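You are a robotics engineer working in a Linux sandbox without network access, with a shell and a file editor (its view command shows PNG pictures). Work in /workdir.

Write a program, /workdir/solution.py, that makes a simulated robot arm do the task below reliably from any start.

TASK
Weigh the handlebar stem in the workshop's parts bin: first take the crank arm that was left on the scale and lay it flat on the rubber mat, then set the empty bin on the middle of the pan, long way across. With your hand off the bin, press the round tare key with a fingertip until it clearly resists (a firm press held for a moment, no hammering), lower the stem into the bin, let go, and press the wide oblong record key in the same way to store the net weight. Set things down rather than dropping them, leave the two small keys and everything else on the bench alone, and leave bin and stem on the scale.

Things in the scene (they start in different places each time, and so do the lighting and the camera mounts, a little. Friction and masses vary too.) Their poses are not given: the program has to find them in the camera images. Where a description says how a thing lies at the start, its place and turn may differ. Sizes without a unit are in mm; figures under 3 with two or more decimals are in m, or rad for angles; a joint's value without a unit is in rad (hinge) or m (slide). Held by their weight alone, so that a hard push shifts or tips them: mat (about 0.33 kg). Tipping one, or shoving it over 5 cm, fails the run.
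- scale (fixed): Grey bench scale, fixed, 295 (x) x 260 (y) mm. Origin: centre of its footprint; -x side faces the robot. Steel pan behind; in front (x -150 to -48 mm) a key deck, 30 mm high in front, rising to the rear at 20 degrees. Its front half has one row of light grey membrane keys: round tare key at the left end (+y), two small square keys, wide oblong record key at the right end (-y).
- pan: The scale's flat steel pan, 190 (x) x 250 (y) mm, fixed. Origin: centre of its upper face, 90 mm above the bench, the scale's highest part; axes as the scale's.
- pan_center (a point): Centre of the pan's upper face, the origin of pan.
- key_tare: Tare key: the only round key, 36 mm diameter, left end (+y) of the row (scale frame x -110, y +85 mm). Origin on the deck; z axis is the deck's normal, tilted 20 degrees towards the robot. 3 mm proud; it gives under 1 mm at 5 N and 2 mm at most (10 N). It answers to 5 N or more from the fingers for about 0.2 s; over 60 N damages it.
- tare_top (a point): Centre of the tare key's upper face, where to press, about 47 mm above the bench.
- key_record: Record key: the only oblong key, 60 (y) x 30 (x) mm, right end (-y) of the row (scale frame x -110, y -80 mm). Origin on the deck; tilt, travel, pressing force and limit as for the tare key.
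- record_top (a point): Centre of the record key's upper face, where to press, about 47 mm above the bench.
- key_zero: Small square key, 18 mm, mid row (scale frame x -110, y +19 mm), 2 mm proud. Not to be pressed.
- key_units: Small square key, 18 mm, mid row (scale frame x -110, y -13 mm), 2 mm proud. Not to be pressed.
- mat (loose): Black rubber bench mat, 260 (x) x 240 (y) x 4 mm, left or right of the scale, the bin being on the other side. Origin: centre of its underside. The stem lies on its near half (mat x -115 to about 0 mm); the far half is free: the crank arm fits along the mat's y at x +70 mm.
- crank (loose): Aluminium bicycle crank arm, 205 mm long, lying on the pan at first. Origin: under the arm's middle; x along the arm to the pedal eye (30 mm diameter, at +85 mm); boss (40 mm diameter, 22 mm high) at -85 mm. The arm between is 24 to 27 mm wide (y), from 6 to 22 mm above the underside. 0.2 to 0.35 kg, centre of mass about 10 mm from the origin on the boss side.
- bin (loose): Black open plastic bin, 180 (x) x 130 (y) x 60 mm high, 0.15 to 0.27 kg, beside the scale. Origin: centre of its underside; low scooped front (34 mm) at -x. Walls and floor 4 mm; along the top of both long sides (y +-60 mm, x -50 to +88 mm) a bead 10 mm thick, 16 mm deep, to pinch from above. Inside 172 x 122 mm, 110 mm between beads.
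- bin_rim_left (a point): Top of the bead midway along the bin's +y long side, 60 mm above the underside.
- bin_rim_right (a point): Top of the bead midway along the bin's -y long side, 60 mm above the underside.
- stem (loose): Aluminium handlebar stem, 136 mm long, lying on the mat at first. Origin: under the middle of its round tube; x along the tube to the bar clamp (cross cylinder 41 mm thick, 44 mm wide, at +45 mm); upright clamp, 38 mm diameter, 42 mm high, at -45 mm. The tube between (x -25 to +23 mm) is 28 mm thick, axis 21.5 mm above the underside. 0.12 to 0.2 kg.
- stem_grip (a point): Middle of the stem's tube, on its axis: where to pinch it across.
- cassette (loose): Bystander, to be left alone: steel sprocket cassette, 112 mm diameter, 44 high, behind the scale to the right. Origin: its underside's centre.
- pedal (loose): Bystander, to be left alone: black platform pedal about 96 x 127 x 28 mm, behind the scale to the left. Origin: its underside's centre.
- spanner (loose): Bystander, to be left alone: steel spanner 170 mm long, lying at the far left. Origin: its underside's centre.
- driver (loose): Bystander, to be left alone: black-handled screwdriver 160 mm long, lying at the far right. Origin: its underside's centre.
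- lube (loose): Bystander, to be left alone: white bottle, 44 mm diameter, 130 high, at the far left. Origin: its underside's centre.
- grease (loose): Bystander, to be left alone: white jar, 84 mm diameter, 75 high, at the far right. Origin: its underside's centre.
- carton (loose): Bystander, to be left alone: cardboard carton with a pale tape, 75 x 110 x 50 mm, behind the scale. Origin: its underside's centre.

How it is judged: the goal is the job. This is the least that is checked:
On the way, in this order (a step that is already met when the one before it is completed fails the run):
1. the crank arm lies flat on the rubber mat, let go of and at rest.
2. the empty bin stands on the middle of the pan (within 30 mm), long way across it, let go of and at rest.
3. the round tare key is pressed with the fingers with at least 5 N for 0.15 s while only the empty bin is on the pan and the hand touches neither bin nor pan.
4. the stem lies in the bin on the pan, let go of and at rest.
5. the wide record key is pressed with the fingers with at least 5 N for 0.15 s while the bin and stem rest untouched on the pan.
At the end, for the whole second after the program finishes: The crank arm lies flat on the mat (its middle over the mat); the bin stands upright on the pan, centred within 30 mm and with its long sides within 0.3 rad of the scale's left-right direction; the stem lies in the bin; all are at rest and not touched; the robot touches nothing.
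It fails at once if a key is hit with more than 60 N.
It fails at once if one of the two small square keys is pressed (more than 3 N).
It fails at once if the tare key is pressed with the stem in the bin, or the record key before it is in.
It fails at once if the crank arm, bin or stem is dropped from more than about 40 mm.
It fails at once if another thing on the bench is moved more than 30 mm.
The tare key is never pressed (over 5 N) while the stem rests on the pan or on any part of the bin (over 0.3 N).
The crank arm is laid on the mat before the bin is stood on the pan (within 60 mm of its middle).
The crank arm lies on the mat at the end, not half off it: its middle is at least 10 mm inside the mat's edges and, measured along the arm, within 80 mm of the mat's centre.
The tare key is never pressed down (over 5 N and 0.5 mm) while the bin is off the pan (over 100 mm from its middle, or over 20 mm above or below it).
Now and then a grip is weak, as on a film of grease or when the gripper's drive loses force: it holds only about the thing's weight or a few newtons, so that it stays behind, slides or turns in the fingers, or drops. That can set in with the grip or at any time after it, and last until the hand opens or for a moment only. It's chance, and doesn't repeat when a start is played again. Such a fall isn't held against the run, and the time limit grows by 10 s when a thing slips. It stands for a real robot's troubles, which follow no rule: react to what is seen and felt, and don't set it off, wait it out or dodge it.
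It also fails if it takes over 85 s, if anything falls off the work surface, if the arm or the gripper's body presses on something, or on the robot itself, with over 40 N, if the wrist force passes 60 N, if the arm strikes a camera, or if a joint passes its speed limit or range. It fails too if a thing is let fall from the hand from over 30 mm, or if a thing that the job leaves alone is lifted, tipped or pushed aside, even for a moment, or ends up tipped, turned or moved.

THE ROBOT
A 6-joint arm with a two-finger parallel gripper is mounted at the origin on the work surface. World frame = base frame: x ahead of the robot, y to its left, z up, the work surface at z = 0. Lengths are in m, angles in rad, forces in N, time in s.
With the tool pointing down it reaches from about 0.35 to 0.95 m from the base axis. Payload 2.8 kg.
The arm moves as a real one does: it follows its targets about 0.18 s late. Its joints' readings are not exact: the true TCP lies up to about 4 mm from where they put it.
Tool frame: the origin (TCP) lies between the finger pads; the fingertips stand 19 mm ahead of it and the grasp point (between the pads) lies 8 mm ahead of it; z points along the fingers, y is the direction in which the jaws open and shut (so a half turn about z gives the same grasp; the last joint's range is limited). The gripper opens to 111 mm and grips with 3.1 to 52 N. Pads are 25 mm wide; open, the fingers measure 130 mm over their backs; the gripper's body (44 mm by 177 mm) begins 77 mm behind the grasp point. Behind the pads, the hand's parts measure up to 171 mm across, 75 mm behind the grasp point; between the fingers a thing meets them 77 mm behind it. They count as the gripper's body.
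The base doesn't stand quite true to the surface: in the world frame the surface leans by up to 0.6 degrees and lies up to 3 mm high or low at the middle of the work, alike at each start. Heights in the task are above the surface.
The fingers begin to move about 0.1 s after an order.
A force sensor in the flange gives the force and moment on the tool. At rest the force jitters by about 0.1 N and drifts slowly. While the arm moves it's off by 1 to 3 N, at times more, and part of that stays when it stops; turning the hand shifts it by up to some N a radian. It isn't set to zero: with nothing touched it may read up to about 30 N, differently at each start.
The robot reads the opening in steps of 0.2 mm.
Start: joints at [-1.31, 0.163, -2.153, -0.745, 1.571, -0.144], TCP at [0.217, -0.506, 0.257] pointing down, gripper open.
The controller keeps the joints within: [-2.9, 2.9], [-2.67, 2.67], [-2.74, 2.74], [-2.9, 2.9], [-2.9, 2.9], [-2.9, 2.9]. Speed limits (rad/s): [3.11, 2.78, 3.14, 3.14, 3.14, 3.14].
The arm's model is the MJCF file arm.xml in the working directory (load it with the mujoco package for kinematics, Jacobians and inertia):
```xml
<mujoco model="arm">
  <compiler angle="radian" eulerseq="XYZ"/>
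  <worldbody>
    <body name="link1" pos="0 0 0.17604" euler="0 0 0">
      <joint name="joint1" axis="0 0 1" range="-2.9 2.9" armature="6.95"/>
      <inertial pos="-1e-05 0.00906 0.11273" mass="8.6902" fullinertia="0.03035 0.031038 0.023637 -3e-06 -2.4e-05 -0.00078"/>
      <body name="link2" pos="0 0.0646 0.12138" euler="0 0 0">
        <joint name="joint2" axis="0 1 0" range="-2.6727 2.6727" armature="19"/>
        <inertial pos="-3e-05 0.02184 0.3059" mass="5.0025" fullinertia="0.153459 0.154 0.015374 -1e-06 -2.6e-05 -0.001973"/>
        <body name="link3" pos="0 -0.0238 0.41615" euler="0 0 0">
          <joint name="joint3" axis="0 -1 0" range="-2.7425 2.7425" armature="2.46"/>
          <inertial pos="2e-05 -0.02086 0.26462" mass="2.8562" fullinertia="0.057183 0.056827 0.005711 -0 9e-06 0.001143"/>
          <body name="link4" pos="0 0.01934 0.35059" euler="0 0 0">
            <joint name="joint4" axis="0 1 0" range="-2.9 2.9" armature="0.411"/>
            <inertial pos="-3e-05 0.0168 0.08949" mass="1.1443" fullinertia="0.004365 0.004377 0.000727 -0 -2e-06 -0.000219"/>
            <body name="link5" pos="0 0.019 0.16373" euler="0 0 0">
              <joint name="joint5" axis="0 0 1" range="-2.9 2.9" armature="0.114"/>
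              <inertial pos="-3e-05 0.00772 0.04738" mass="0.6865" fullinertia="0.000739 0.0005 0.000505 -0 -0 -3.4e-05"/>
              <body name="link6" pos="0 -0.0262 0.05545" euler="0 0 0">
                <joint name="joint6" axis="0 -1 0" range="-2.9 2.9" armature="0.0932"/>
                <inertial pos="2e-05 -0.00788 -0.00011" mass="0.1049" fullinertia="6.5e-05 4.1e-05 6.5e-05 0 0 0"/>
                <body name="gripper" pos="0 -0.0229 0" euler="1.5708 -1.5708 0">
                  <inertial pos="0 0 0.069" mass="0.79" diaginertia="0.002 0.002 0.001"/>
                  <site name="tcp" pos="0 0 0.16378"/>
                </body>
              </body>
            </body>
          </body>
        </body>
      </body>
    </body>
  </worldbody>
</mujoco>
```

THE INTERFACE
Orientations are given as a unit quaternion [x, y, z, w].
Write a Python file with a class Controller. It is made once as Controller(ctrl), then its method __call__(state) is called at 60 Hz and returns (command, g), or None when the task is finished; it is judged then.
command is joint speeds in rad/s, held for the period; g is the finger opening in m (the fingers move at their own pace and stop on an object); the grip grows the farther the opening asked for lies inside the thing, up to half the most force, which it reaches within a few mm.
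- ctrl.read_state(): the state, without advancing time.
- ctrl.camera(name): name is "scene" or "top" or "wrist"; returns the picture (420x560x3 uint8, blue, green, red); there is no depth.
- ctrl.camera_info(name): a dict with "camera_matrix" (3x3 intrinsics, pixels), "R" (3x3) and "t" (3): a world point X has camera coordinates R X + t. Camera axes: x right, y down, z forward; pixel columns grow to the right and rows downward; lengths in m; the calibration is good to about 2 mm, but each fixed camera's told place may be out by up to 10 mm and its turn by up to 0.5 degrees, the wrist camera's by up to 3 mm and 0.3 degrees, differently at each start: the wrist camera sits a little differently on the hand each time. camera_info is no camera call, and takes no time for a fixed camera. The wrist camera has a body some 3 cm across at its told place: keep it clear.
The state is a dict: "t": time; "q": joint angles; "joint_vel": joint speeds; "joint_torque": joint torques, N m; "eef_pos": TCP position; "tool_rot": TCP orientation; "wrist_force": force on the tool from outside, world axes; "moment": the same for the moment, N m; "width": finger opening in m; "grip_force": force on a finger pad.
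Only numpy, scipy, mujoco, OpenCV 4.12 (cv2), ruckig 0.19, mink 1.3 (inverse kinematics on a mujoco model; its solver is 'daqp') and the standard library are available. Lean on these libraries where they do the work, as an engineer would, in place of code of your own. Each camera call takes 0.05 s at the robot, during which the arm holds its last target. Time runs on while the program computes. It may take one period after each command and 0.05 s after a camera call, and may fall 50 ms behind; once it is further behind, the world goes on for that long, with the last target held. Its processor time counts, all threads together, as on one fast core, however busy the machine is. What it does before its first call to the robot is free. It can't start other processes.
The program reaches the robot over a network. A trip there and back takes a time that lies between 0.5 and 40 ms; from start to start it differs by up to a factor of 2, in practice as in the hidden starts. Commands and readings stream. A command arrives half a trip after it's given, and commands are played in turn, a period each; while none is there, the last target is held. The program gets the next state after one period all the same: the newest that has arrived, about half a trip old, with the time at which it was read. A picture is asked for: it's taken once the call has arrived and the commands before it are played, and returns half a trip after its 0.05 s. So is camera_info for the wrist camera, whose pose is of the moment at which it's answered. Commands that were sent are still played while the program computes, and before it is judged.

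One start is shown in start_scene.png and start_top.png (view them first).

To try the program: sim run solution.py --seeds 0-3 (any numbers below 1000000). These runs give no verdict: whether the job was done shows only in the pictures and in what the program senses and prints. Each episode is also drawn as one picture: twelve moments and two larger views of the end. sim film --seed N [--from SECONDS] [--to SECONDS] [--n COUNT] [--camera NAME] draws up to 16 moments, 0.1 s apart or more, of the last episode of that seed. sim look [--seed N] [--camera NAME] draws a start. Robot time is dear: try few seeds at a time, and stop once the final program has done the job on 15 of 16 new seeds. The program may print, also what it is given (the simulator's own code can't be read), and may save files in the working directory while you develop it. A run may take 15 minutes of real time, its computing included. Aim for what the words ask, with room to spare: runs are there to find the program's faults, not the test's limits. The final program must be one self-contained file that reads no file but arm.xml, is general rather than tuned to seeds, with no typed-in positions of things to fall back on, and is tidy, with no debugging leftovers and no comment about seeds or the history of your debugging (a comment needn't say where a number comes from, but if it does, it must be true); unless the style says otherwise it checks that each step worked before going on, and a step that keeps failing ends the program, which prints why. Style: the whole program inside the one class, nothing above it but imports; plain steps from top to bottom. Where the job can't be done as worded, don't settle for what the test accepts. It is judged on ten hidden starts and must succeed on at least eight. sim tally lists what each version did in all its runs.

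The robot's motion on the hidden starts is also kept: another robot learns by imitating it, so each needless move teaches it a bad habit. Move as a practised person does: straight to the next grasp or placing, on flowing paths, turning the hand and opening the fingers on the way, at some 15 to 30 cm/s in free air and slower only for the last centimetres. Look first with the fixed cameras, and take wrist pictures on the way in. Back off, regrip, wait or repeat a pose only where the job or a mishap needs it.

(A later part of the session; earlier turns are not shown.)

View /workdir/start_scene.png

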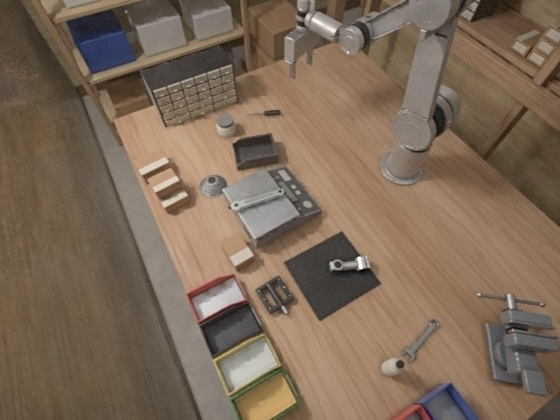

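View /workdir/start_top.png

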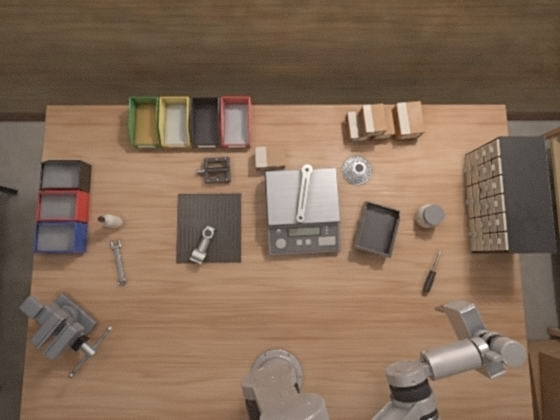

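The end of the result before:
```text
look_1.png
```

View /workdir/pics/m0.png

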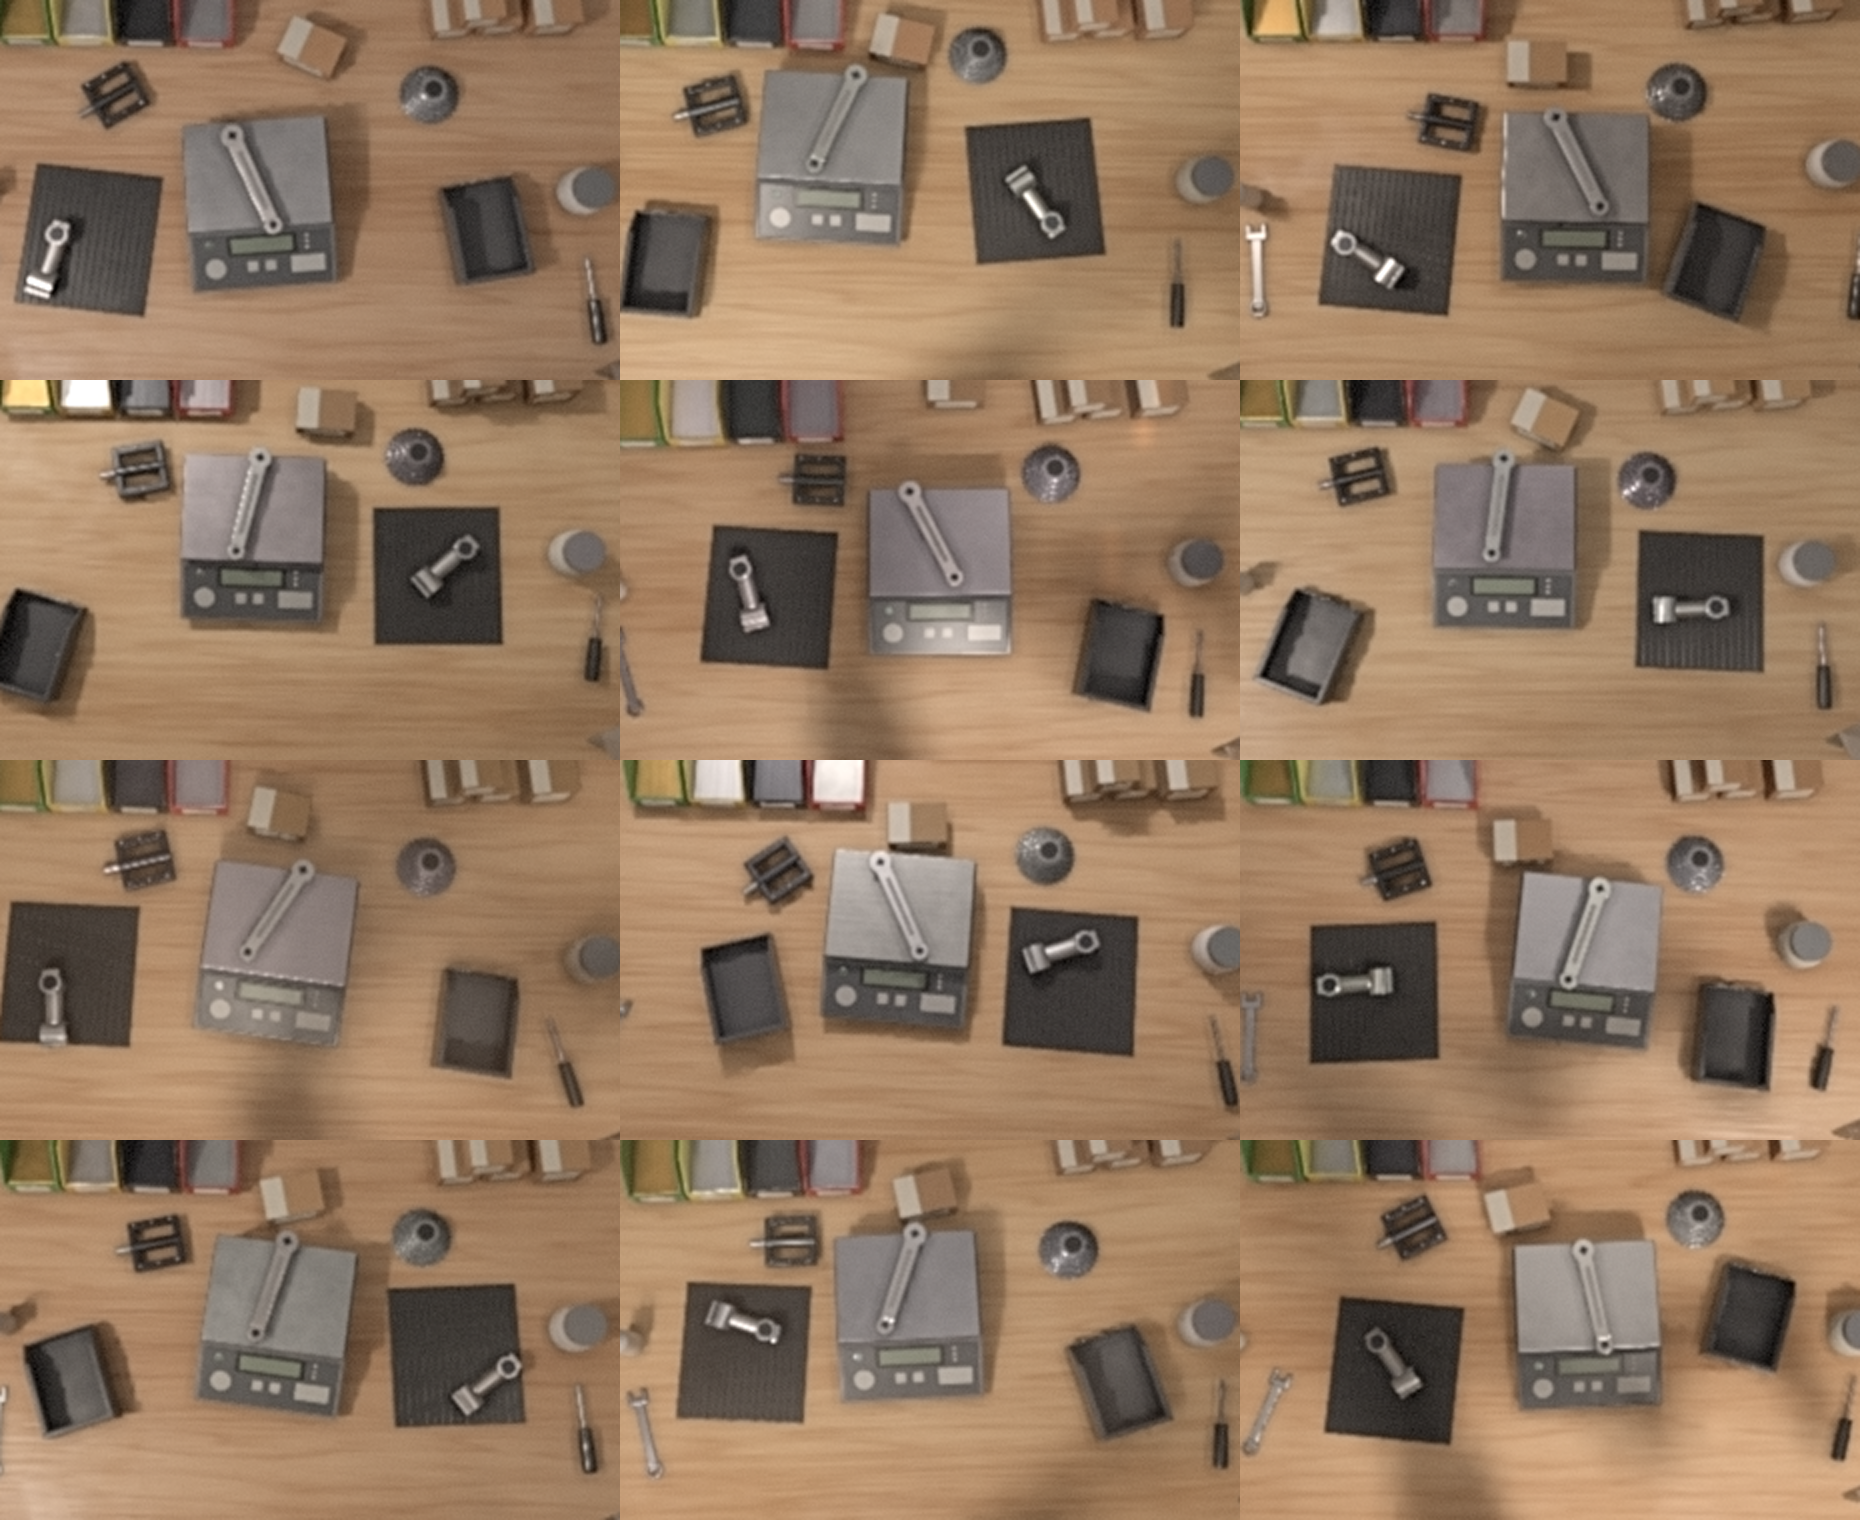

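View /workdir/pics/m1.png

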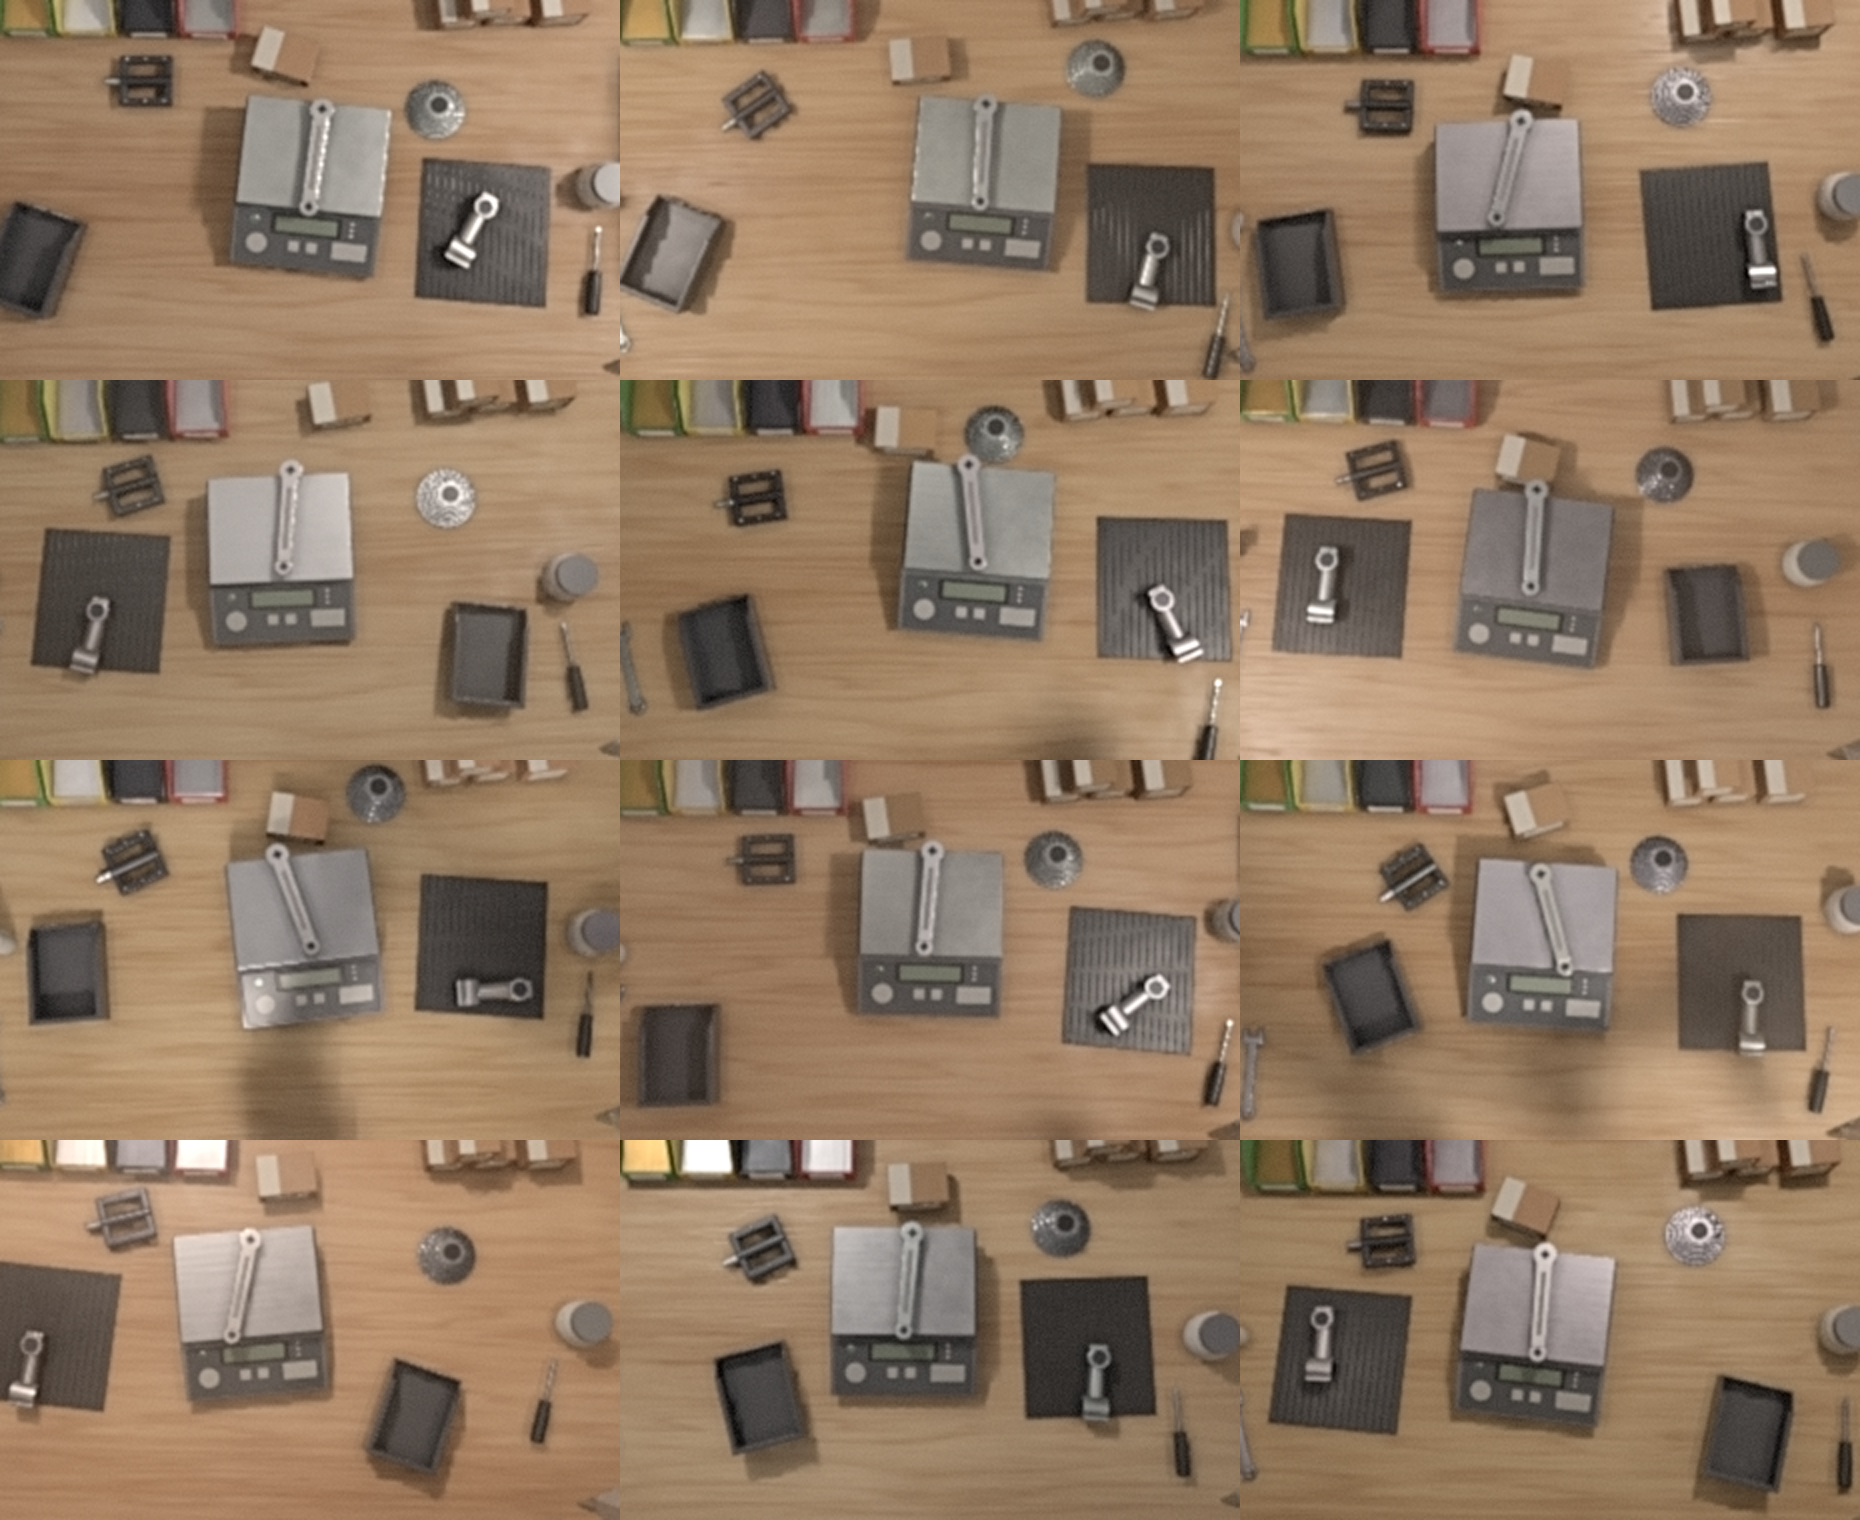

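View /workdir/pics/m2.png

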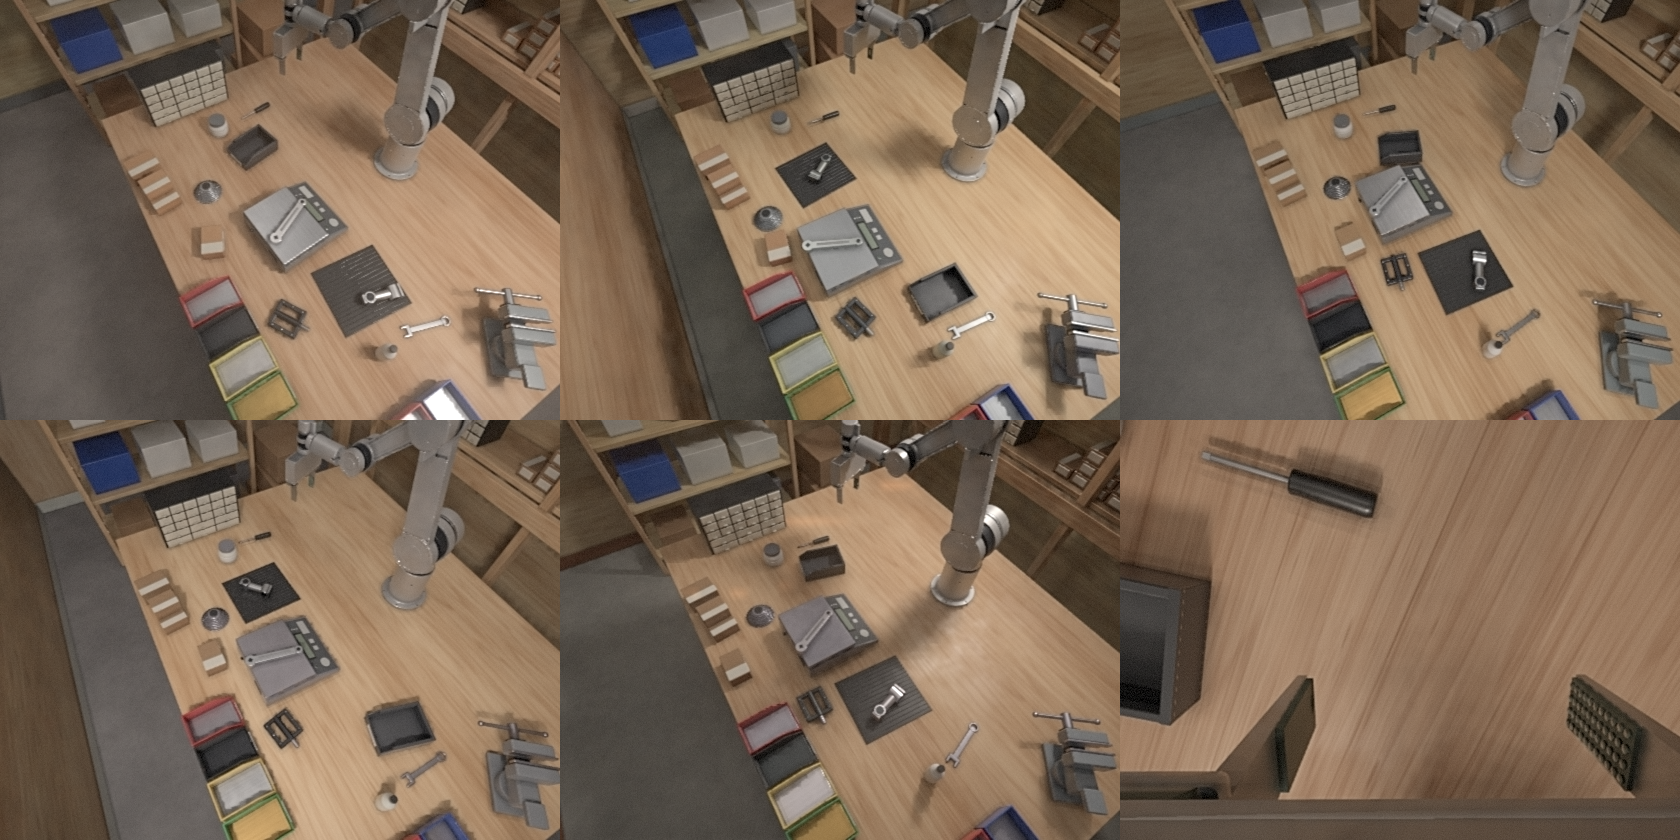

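```bash
cd /workdir; cat > explore.py <<'E'
import numpy as np, pickle, mujoco, mink, time
from scipy.spatial.transform import Rotation as Ro
class Controller:
    def __init__(s, ctrl):
        s.c=ctrl; s.m=mujoco.MjModel.from_xml_path('arm.xml'); s.cf=mink.Configuration(s.m)
        s.task=mink.FrameTask('tcp','site',1.,1.); s.g=.111; s.gen=s.run(); s.log=[]; s.pics=[]
    def __call__(s, st):
        s.st=st
        return next(s.gen,None)
    def tick(s,p):
        R=Ro.from_euler('xyz',[np.pi,0,p[3]]).as_matrix()
        s.task.set_target(mink.SE3.from_rotation_and_translation(mink.SO3.from_matrix(R),p[:3]))
        v=mink.solve_ik(s.cf,[s.task],1/60,'daqp',1e-8); s.cf.integrate_inplace(v,1/60)
        s.log.append((s.st,p.copy(),s.cf.q.copy(),s.g)); s.p=p
        return v,s.g
    def mv(s,p,T):
        p0=s.p.copy(); p=np.array(p,float)
        for u in np.linspace(0,1,int(T*60)): yield s.tick(p0+(p-p0)*(10*u**3-15*u**4+6*u**5))
    def pic(s): 
        s.pics.append((s.c.camera('wrist'),s.c.camera_info('wrist'),s.st,s.c.read_state()))
    def bp(s,u,v,z):
        i=s.c.camera_info('top'); R=i['R']; C=-R.T@i['t']; d=R.T@np.linalg.solve(i['camera_matrix'],[130+u/2,120+v/2,1]); return (C+d*(z-C[2])/d[2])[:2]
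    def run(s):
        s.cf.update(s.st['q']); s.p=np.r_[s.st['eef_pos'],-1.166]
        s.pic()
        cr=s.bp(253,180,.11); b=s.bp(490,230,.06); st=s.bp(50,258,.025)
        for p,T,g in [([*b,.22,.15],2,.08),([*b,.15,.15],1,.05),([*cr,.28,0],2,.06),([*cr,.21,.4],1,.06),([cr[0]-.15,cr[1],.17,1.57],2,0),([*st,.2,0],2,.03),([*st,.11,-.3],1,.06)]:
            s.g=g
            yield from s.mv(p,T); yield from s.mv(p,.5); s.pic()
        pickle.dump((s.pics,s.log),open('data/ex.pkl','wb'))
E
sim run explore.py --seeds 0; python -c "
import pickle,cv2,numpy as np
np.set_printoptions(precision=4,suppress=True,linewidth=200)
from scipy.spatial.transform import Rotation as Ro
P,L=pickle.load(open('data/ex.pkl','rb'))
ims=[cv2.resize(p[0],None,fx=1.7,fy=1.7,interpolation=cv2.INTER_CUBIC) for p in P]
for k in range(2): cv2.imwrite(f'pics/m{k}.png',np.vstack([np.hstack(ims[4*k+i*2:4*k+i*2+2]) for i in range(2)]))
for im,i,st,st2 in P:
  Rt=Ro.from_quat(st['tool_rot']).as_matrix(); print(st['t'],st2['t'],Rt.T@(-i['R'].T@i['t']-st['eef_pos']),(i['R']@Rt).ravel())
for st,p,q,g in L[::12]: print(round(st['t'],2),p,(st['eef_pos']-p[:3])*1e3,st['wrist_force'],round(st['width'],4),g,st['grip_force'])
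"
```

View /workdir/pics/m0.png

View /workdir/pics/m1.png

```text
seed 0: ran (16.36 s)
  peaks (forces smoothed over 0.04 s; joint_speed as a share of its limit): {'wrist_N': 0.92, 'joint_speed': 0.68}
seed 0 drawn, picture: /workdir/pics/film_27_0.png
1 run
0.0 0.0667 [ 0.0684 -0.017  -0.1435] [-0.0012  1.     -0.     -0.9688 -0.0012 -0.2479 -0.2479 -0.0003  0.9688]
2.5667 2.6417 [ 0.0685 -0.0171 -0.1435] [-0.0011  1.      0.     -0.9688 -0.001  -0.2479 -0.2479 -0.0003  0.9688]
4.1417 4.2167 [ 0.0684 -0.0171 -0.1435] [-0.0012  1.     -0.     -0.9688 -0.0011 -0.2479 -0.2479 -0.0003  0.9688]
6.7167 6.7917 [ 0.0685 -0.0171 -0.1436] [-0.0011  1.     -0.     -0.9688 -0.001  -0.2478 -0.2478 -0.0002  0.9688]
8.2917 8.3583 [ 0.0684 -0.0171 -0.1432] [-0.0011  1.      0.0002 -0.9687 -0.001  -0.2483 -0.2483 -0.0004  0.9687]
10.8583 10.925 [ 0.0684 -0.017  -0.1435] [-0.0013  1.     -0.0001 -0.9688 -0.0013 -0.2479 -0.2479 -0.0002  0.9688]
13.425 13.4917 [ 0.0684 -0.0172 -0.1434] [-0.001   1.     -0.0002 -0.9688 -0.001  -0.248  -0.248  -0.0001  0.9688]
14.9917 15.0583 [ 0.0684 -0.017  -0.1435] [-0.0012  1.     -0.0001 -0.9688 -0.0012 -0.2479 -0.2479 -0.0002  0.9688]
0.0 [ 0.2165 -0.5051  0.2568 -1.166 ] [0. 0. 0.] [  4.1013   7.3316 -12.2452] 0.111 0.08 0.0
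0.27 [ 0.2189 -0.504   0.2565 -1.1545] [-2.3717 -1.1639  0.3193] [  4.0792   7.1311 -12.277 ] 0.1042 0.08 0.0
0.47 [ 0.2325 -0.4973  0.2547 -1.0881] [-14.5445  -7.7328   2.6593] [  2.7742   7.1377 -13.0437] 0.0823 0.08 0.0
0.67 [ 0.2615 -0.483   0.2507 -0.947 ] [-28.1795 -15.2091   6.7127] [  2.5736   7.7766 -12.1516] 0.0799 0.08 0.0
0.87 [ 0.304  -0.4622  0.2449 -0.7406] [-41.1362 -21.6879   9.1665] [  1.8925   6.5803 -13.1696] 0.0799 0.08 0.0
1.07 [ 0.3539 -0.4377  0.2381 -0.4976] [-49.7925 -24.3677   8.6505] [  1.3617   8.5463 -12.1164] 0.0799 0.08 0.0
1.27 [ 0.4036 -0.4133  0.2314 -0.2563] [-51.59   -22.2127   5.8819] [  0.0848   7.2853 -12.5126] 0.0799 0.08 0.0
1.47 [ 0.4451 -0.3929  0.2257 -0.0545] [-44.3087 -18.6636   4.8454] [ -0.0601   6.4449 -12.7074] 0.0799 0.08 0.0
1.67 [ 0.4728 -0.3793  0.2219  0.0804] [-31.1857 -11.8787   2.6461] [ -0.2596   5.6304 -12.4716] 0.0799 0.08 0.0
1.87 [ 0.4853 -0.3732  0.2203  0.141 ] [-15.9773  -4.2765   0.4425] [ -0.5806   5.5607 -12.7491] 0.0799 0.08 0.0
2.07 [ 0.4871 -0.3723  0.22    0.15  ] [-3.6487 -0.5274  0.4409] [ -1.1501   4.3601 -13.3351] 0.0799 0.08 0.0
2.27 [ 0.4871 -0.3723  0.22    0.15  ] [-0.2996 -0.4281  0.9468] [ -2.0743   5.0191 -12.4371] 0.0799 0.08 0.0
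2.47 [ 0.4871 -0.3723  0.22    0.15  ] [ 0.2478 -0.6749  1.2294] [ -1.6746   5.2373 -12.9307] 0.0799 0.08 0.0
2.74 [ 0.4871 -0.3723  0.2194  0.15  ] [ 0.5193 -0.6013  1.6906] [ -1.5758   4.8341 -13.1995] 0.0799 0.05 0.0
2.94 [ 0.4871 -0.3723  0.2081  0.15  ] [ 0.4521 -0.4516 11.6472] [ -0.399    5.3274 -12.1661] 0.0618 0.05 0.0
3.14 [ 0.4871 -0.3723  0.1839  0.15  ] [ 2.5404 -2.4967 27.0326] [ -1.2893   3.9754 -11.6809] 0.0502 0.05 0.0
3.34 [ 0.4871 -0.3723  0.1603  0.15  ] [ 1.4019 -1.3726 24.5332] [ -1.3564   4.0953 -12.6848] 0.0499 0.05 0.0
3.54 [ 0.4871 -0.3723  0.1504  0.15  ] [ 0.9652 -0.9356 10.6602] [ -0.9991   4.7427 -13.7428] 0.0499 0.05 0.0
3.74 [ 0.4871 -0.3723  0.15    0.15  ] [ 0.4123 -0.3861  1.1115] [ -1.634    4.8066 -12.9386] 0.0499 0.05 0.0
3.94 [ 0.4871 -0.3723  0.15    0.15  ] [ 0.6159 -0.5922  1.3077] [ -1.5398   4.9064 -12.8253] 0.0499 0.05 0.0
4.14 [ 0.4871 -0.3723  0.15    0.15  ] [ 0.5128 -0.488   1.2176] [ -1.7296   4.6762 -12.5925] 0.0499 0.06 0.0
4.42 [ 0.4878 -0.3686  0.1511  0.1487] [-0.2723 -4.0909 -0.0111] [ -1.3471   5.2187 -12.5214] 0.0565 0.06 0.0
4.62 [ 0.4918 -0.3473  0.1577  0.1411] [ -4.0907 -19.8292  -9.0205] [ -2.1518   3.9768 -12.8308] 0.06 0.06 0.0
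4.82 [ 0.5004 -0.3022  0.1716  0.125 ] [ -7.7255 -43.2923 -15.6585] [ -1.1272   3.8272 -13.4323] 0.06 0.06 0.0
5.02 [ 0.5128 -0.2361  0.192   0.1015] [-10.4554 -65.04   -18.9379] [ -0.7098   3.569  -12.9312] 0.06 0.06 0.0
5.22 [ 0.5275 -0.1583  0.216   0.0738] [-12.3038 -77.6533 -22.5449] [  0.3431   3.1866 -12.147 ] 0.06 0.06 0.0
5.42 [ 0.5421 -0.0811  0.2399  0.0463] [-11.8235 -78.1798 -21.7665] [ -1.7436   5.556  -13.8576] 0.06 0.06 0.0
5.62 [ 0.5543 -0.0164  0.2598  0.0233] [-13.9536 -64.914  -22.2027] [ -2.0719   5.9438 -12.1864] 0.06 0.06 0.0
5.82 [0.5625 0.0267 0.2731 0.0079] [-10.1512 -44.3058 -15.7197] [ -0.7861   4.8502 -11.8264] 0.06 0.06 0.0
6.02 [0.5661 0.0461 0.2791 0.001 ] [ -6.2109 -20.4823  -8.9852] [ -1.3028   6.3131 -12.051 ] 0.06 0.06 0.0
6.22 [0.5667 0.049  0.28   0.    ] [-2.152  -3.8425 -2.5747] [ -0.7424   4.2666 -12.2502] 0.06 0.06 0.0
6.42 [0.5667 0.049  0.28   0.    ] [-0.2912 -0.6063  0.0906] [ -1.1013   5.5845 -12.7768] 0.06 0.06 0.0
6.62 [0.5667 0.049  0.28   0.    ] [ 0.1746 -0.4283  0.695 ] [ -1.076    5.8665 -12.3704] 0.06 0.06 0.0
6.89 [0.5667 0.049  0.2794 0.0036] [ 0.3402 -0.1172  1.5639] [ -1.1537   5.5775 -12.1698] 0.06 0.06 0.0
7.09 [0.5667 0.049  0.2681 0.0679] [ 0.3462 -0.0388 12.8417] [ -1.7919   6.1962 -12.4296] 0.06 0.06 0.0
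7.29 [0.5667 0.049  0.2439 0.2064] [ 3.1147 -0.1502 30.4085] [ -2.1446   4.6345 -12.6651] 0.06 0.06 0.0
7.49 [0.5667 0.049  0.2203 0.3409] [ 3.1035 -0.147  29.5311] [ -1.7458   5.6424 -11.0238] 0.06 0.06 0.0
7.69 [0.5667 0.049  0.2104 0.3979] [ 2.8915 -0.1399 15.6716] [ -1.847    4.5859 -12.3235] 0.06 0.06 0.0
7.89 [0.5667 0.049  0.21   0.4   ] [ 2.3712 -0.1113  4.835 ] [ -1.0742   4.1337 -12.174 ] 0.06 0.06 0.0
8.09 [0.5667 0.049  0.21   0.4   ] [ 1.3227 -0.055   2.5947] [ -1.4202   4.3163 -12.0153] 0.06 0.06 0.0
8.29 [0.5667 0.049  0.21   0.4   ] [ 0.7686 -0.0282  1.4114] [ -1.6701   3.7521 -12.0854] 0.06 0 0.0
8.56 [0.5654 0.049  0.2096 0.4103] [ 1.7931 -0.0056  1.0833] [ -1.5327   3.8244 -11.6607] 0.0532 0 0.0
8.76 [0.5578 0.049  0.2076 0.4693] [7.3475 0.0968 1.3744] [ -0.267    4.0717 -12.3726] 0.0296 0 0.0
8.96 [0.5417 0.049  0.2033 0.5947] [14.7345  0.5639 -0.1441] [ -1.8355   2.1366 -12.4925] 0.005 0 0.0
9.16 [0.5182 0.049  0.1971 0.7782] [22.283   1.4158  2.1885] [ -0.7699   3.0482 -12.0473] 0.0004 0 0.0
9.36 [0.4905 0.049  0.1897 0.9942] [26.6373  2.6629  3.7028] [ -0.8061   2.9747 -12.5212] 0.0004 0 0.0
9.56 [0.463  0.049  0.1824 1.2087] [26.6788  4.1197  4.0951] [ -0.6778   0.783  -12.6899] 0.0004 0 0.0
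9.76 [0.44   0.049  0.1762 1.3882] [22.5129  4.3656  3.3402] [ -0.2304  -0.0433 -12.2466] 0.0004 0 0.0
9.96 [0.4246 0.049  0.1721 1.5081] [15.1362  4.1257  1.6226] [ -1.2622  -1.0558 -13.1747] 0.0004 0 0.0
10.16 [0.4177 0.049  0.1703 1.562 ] [ 6.7022  3.9848 -0.4868] [ -0.06    -0.1134 -13.0784] 0.0004 0 0.0
10.36 [0.4167 0.049  0.17   1.57  ] [ 0.8555  3.2783 -1.6564] [  0.2635  -1.674  -12.1551] 0.0004 0 0.0
10.56 [0.4167 0.049  0.17   1.57  ] [ 0.3878  1.0589 -0.1512] [  0.1289  -0.5959 -12.287 ] 0.0004 0 0.0
10.76 [0.4167 0.049  0.17   1.57  ] [0.4645 0.1789 0.299 ] [  0.206   -1.1702 -12.1236] 0.0004 0 0.0
11.03 [0.4167 0.0495 0.17   1.5681] [ 0.4656 -0.4628  0.4004] [  0.2759  -0.6058 -12.1296] 0.0004 0.03 0.0
11.22 [0.4171 0.0591 0.1708 1.5272] [  0.0958 -10.1048  -0.3167] [  0.4008  -0.8069 -12.434 ] 0.0188 0.03 0.0
11.43 [0.4183 0.0882 0.1732 1.404 ] [ -2.0824 -30.8032  -2.4886] [  0.6257  -2.7918 -14.2375] 0.0298 0.03 0.0
11.62 [0.4202 0.1378 0.1772 1.1936] [ -2.9333 -51.6467  -3.7573] [ -1.0984  -1.9362 -11.8148] 0.03 0.03 0.0
11.82 [0.4228 0.2022 0.1824 0.9203] [ -1.6358 -67.3515  -1.3654] [ -2.5953  -1.2008 -11.791 ] 0.03 0.03 0.0
12.03 [0.4256 0.2717 0.188  0.6255] [ -0.9498 -73.5375  -1.3761] [ -1.2541   0.0549 -13.411 ] 0.03 0.03 0.0
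12.22 [0.4282 0.3352 0.1932 0.356 ] [ -0.2169 -68.5613  -0.9177] [ -1.6298   2.5167 -11.4356] 0.03 0.03 0.0
12.43 [0.4301 0.3832 0.1971 0.1523] [  0.448  -53.7314   0.1214] [ -1.9281   5.2275 -12.6819] 0.03 0.03 0.0
12.62 [0.4312 0.4105 0.1993 0.0365] [  1.045  -33.2416   1.4165] [ -1.8031   5.419  -12.7102] 0.03 0.03 0.0
12.82 [0.4316 0.4189 0.2    0.0011] [  1.5749 -14.0336   2.6983] [ -0.892    5.1996 -12.4741] 0.03 0.03 0.0
13.03 [0.4316 0.4191 0.2    0.    ] [ 1.6627 -4.2871  3.0974] [ -0.7172   4.5769 -12.4809] 0.03 0.03 0.0
13.22 [0.4316 0.4191 0.2    0.    ] [ 0.9255 -1.1235  1.5826] [ -1.1216   4.8273 -12.4003] 0.03 0.03 0.0
13.43 [0.4316 0.4191 0.2    0.    ] [ 0.4931 -0.1196  0.9067] [ -1.6182   5.3277 -12.2863] 0.03 0.06 0.0
13.69 [ 0.4316  0.4191  0.1945 -0.0182] [0.3407 0.2025 6.0219] [ -1.2274   5.5928 -11.9385] 0.0368 0.06 0.0
13.89 [ 0.4316  0.4191  0.1704 -0.0988] [ 1.8414  1.4009 25.5041] [ -1.1847   5.9704 -12.0801] 0.058 0.06 0.0
14.09 [ 0.4316  0.4191  0.137  -0.21  ] [ 2.8231  2.1291 35.6776] [ -1.9575   6.1808 -11.1514] 0.06 0.06 0.0
14.29 [ 0.4316  0.4191  0.1143 -0.2856] [ 2.4099  1.8143 24.7903] [ -0.0304   6.9286 -12.278 ] 0.06 0.06 0.0
14.49 [ 0.4316  0.4191  0.11   -0.3   ] [1.5468 1.1758 5.3024] [  0.1317   6.9315 -12.5201] 0.06 0.06 0.0
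14.69 [ 0.4316  0.4191  0.11   -0.3   ] [1.0463 0.8006 1.2603] [  0.0482   6.6466 -12.8991] 0.06 0.06 0.0
14.89 [ 0.4316  0.4191  0.11   -0.3   ] [0.7978 0.6146 1.2554] [  0.0502   6.447  -12.3182] 0.06 0.06 0.0
```

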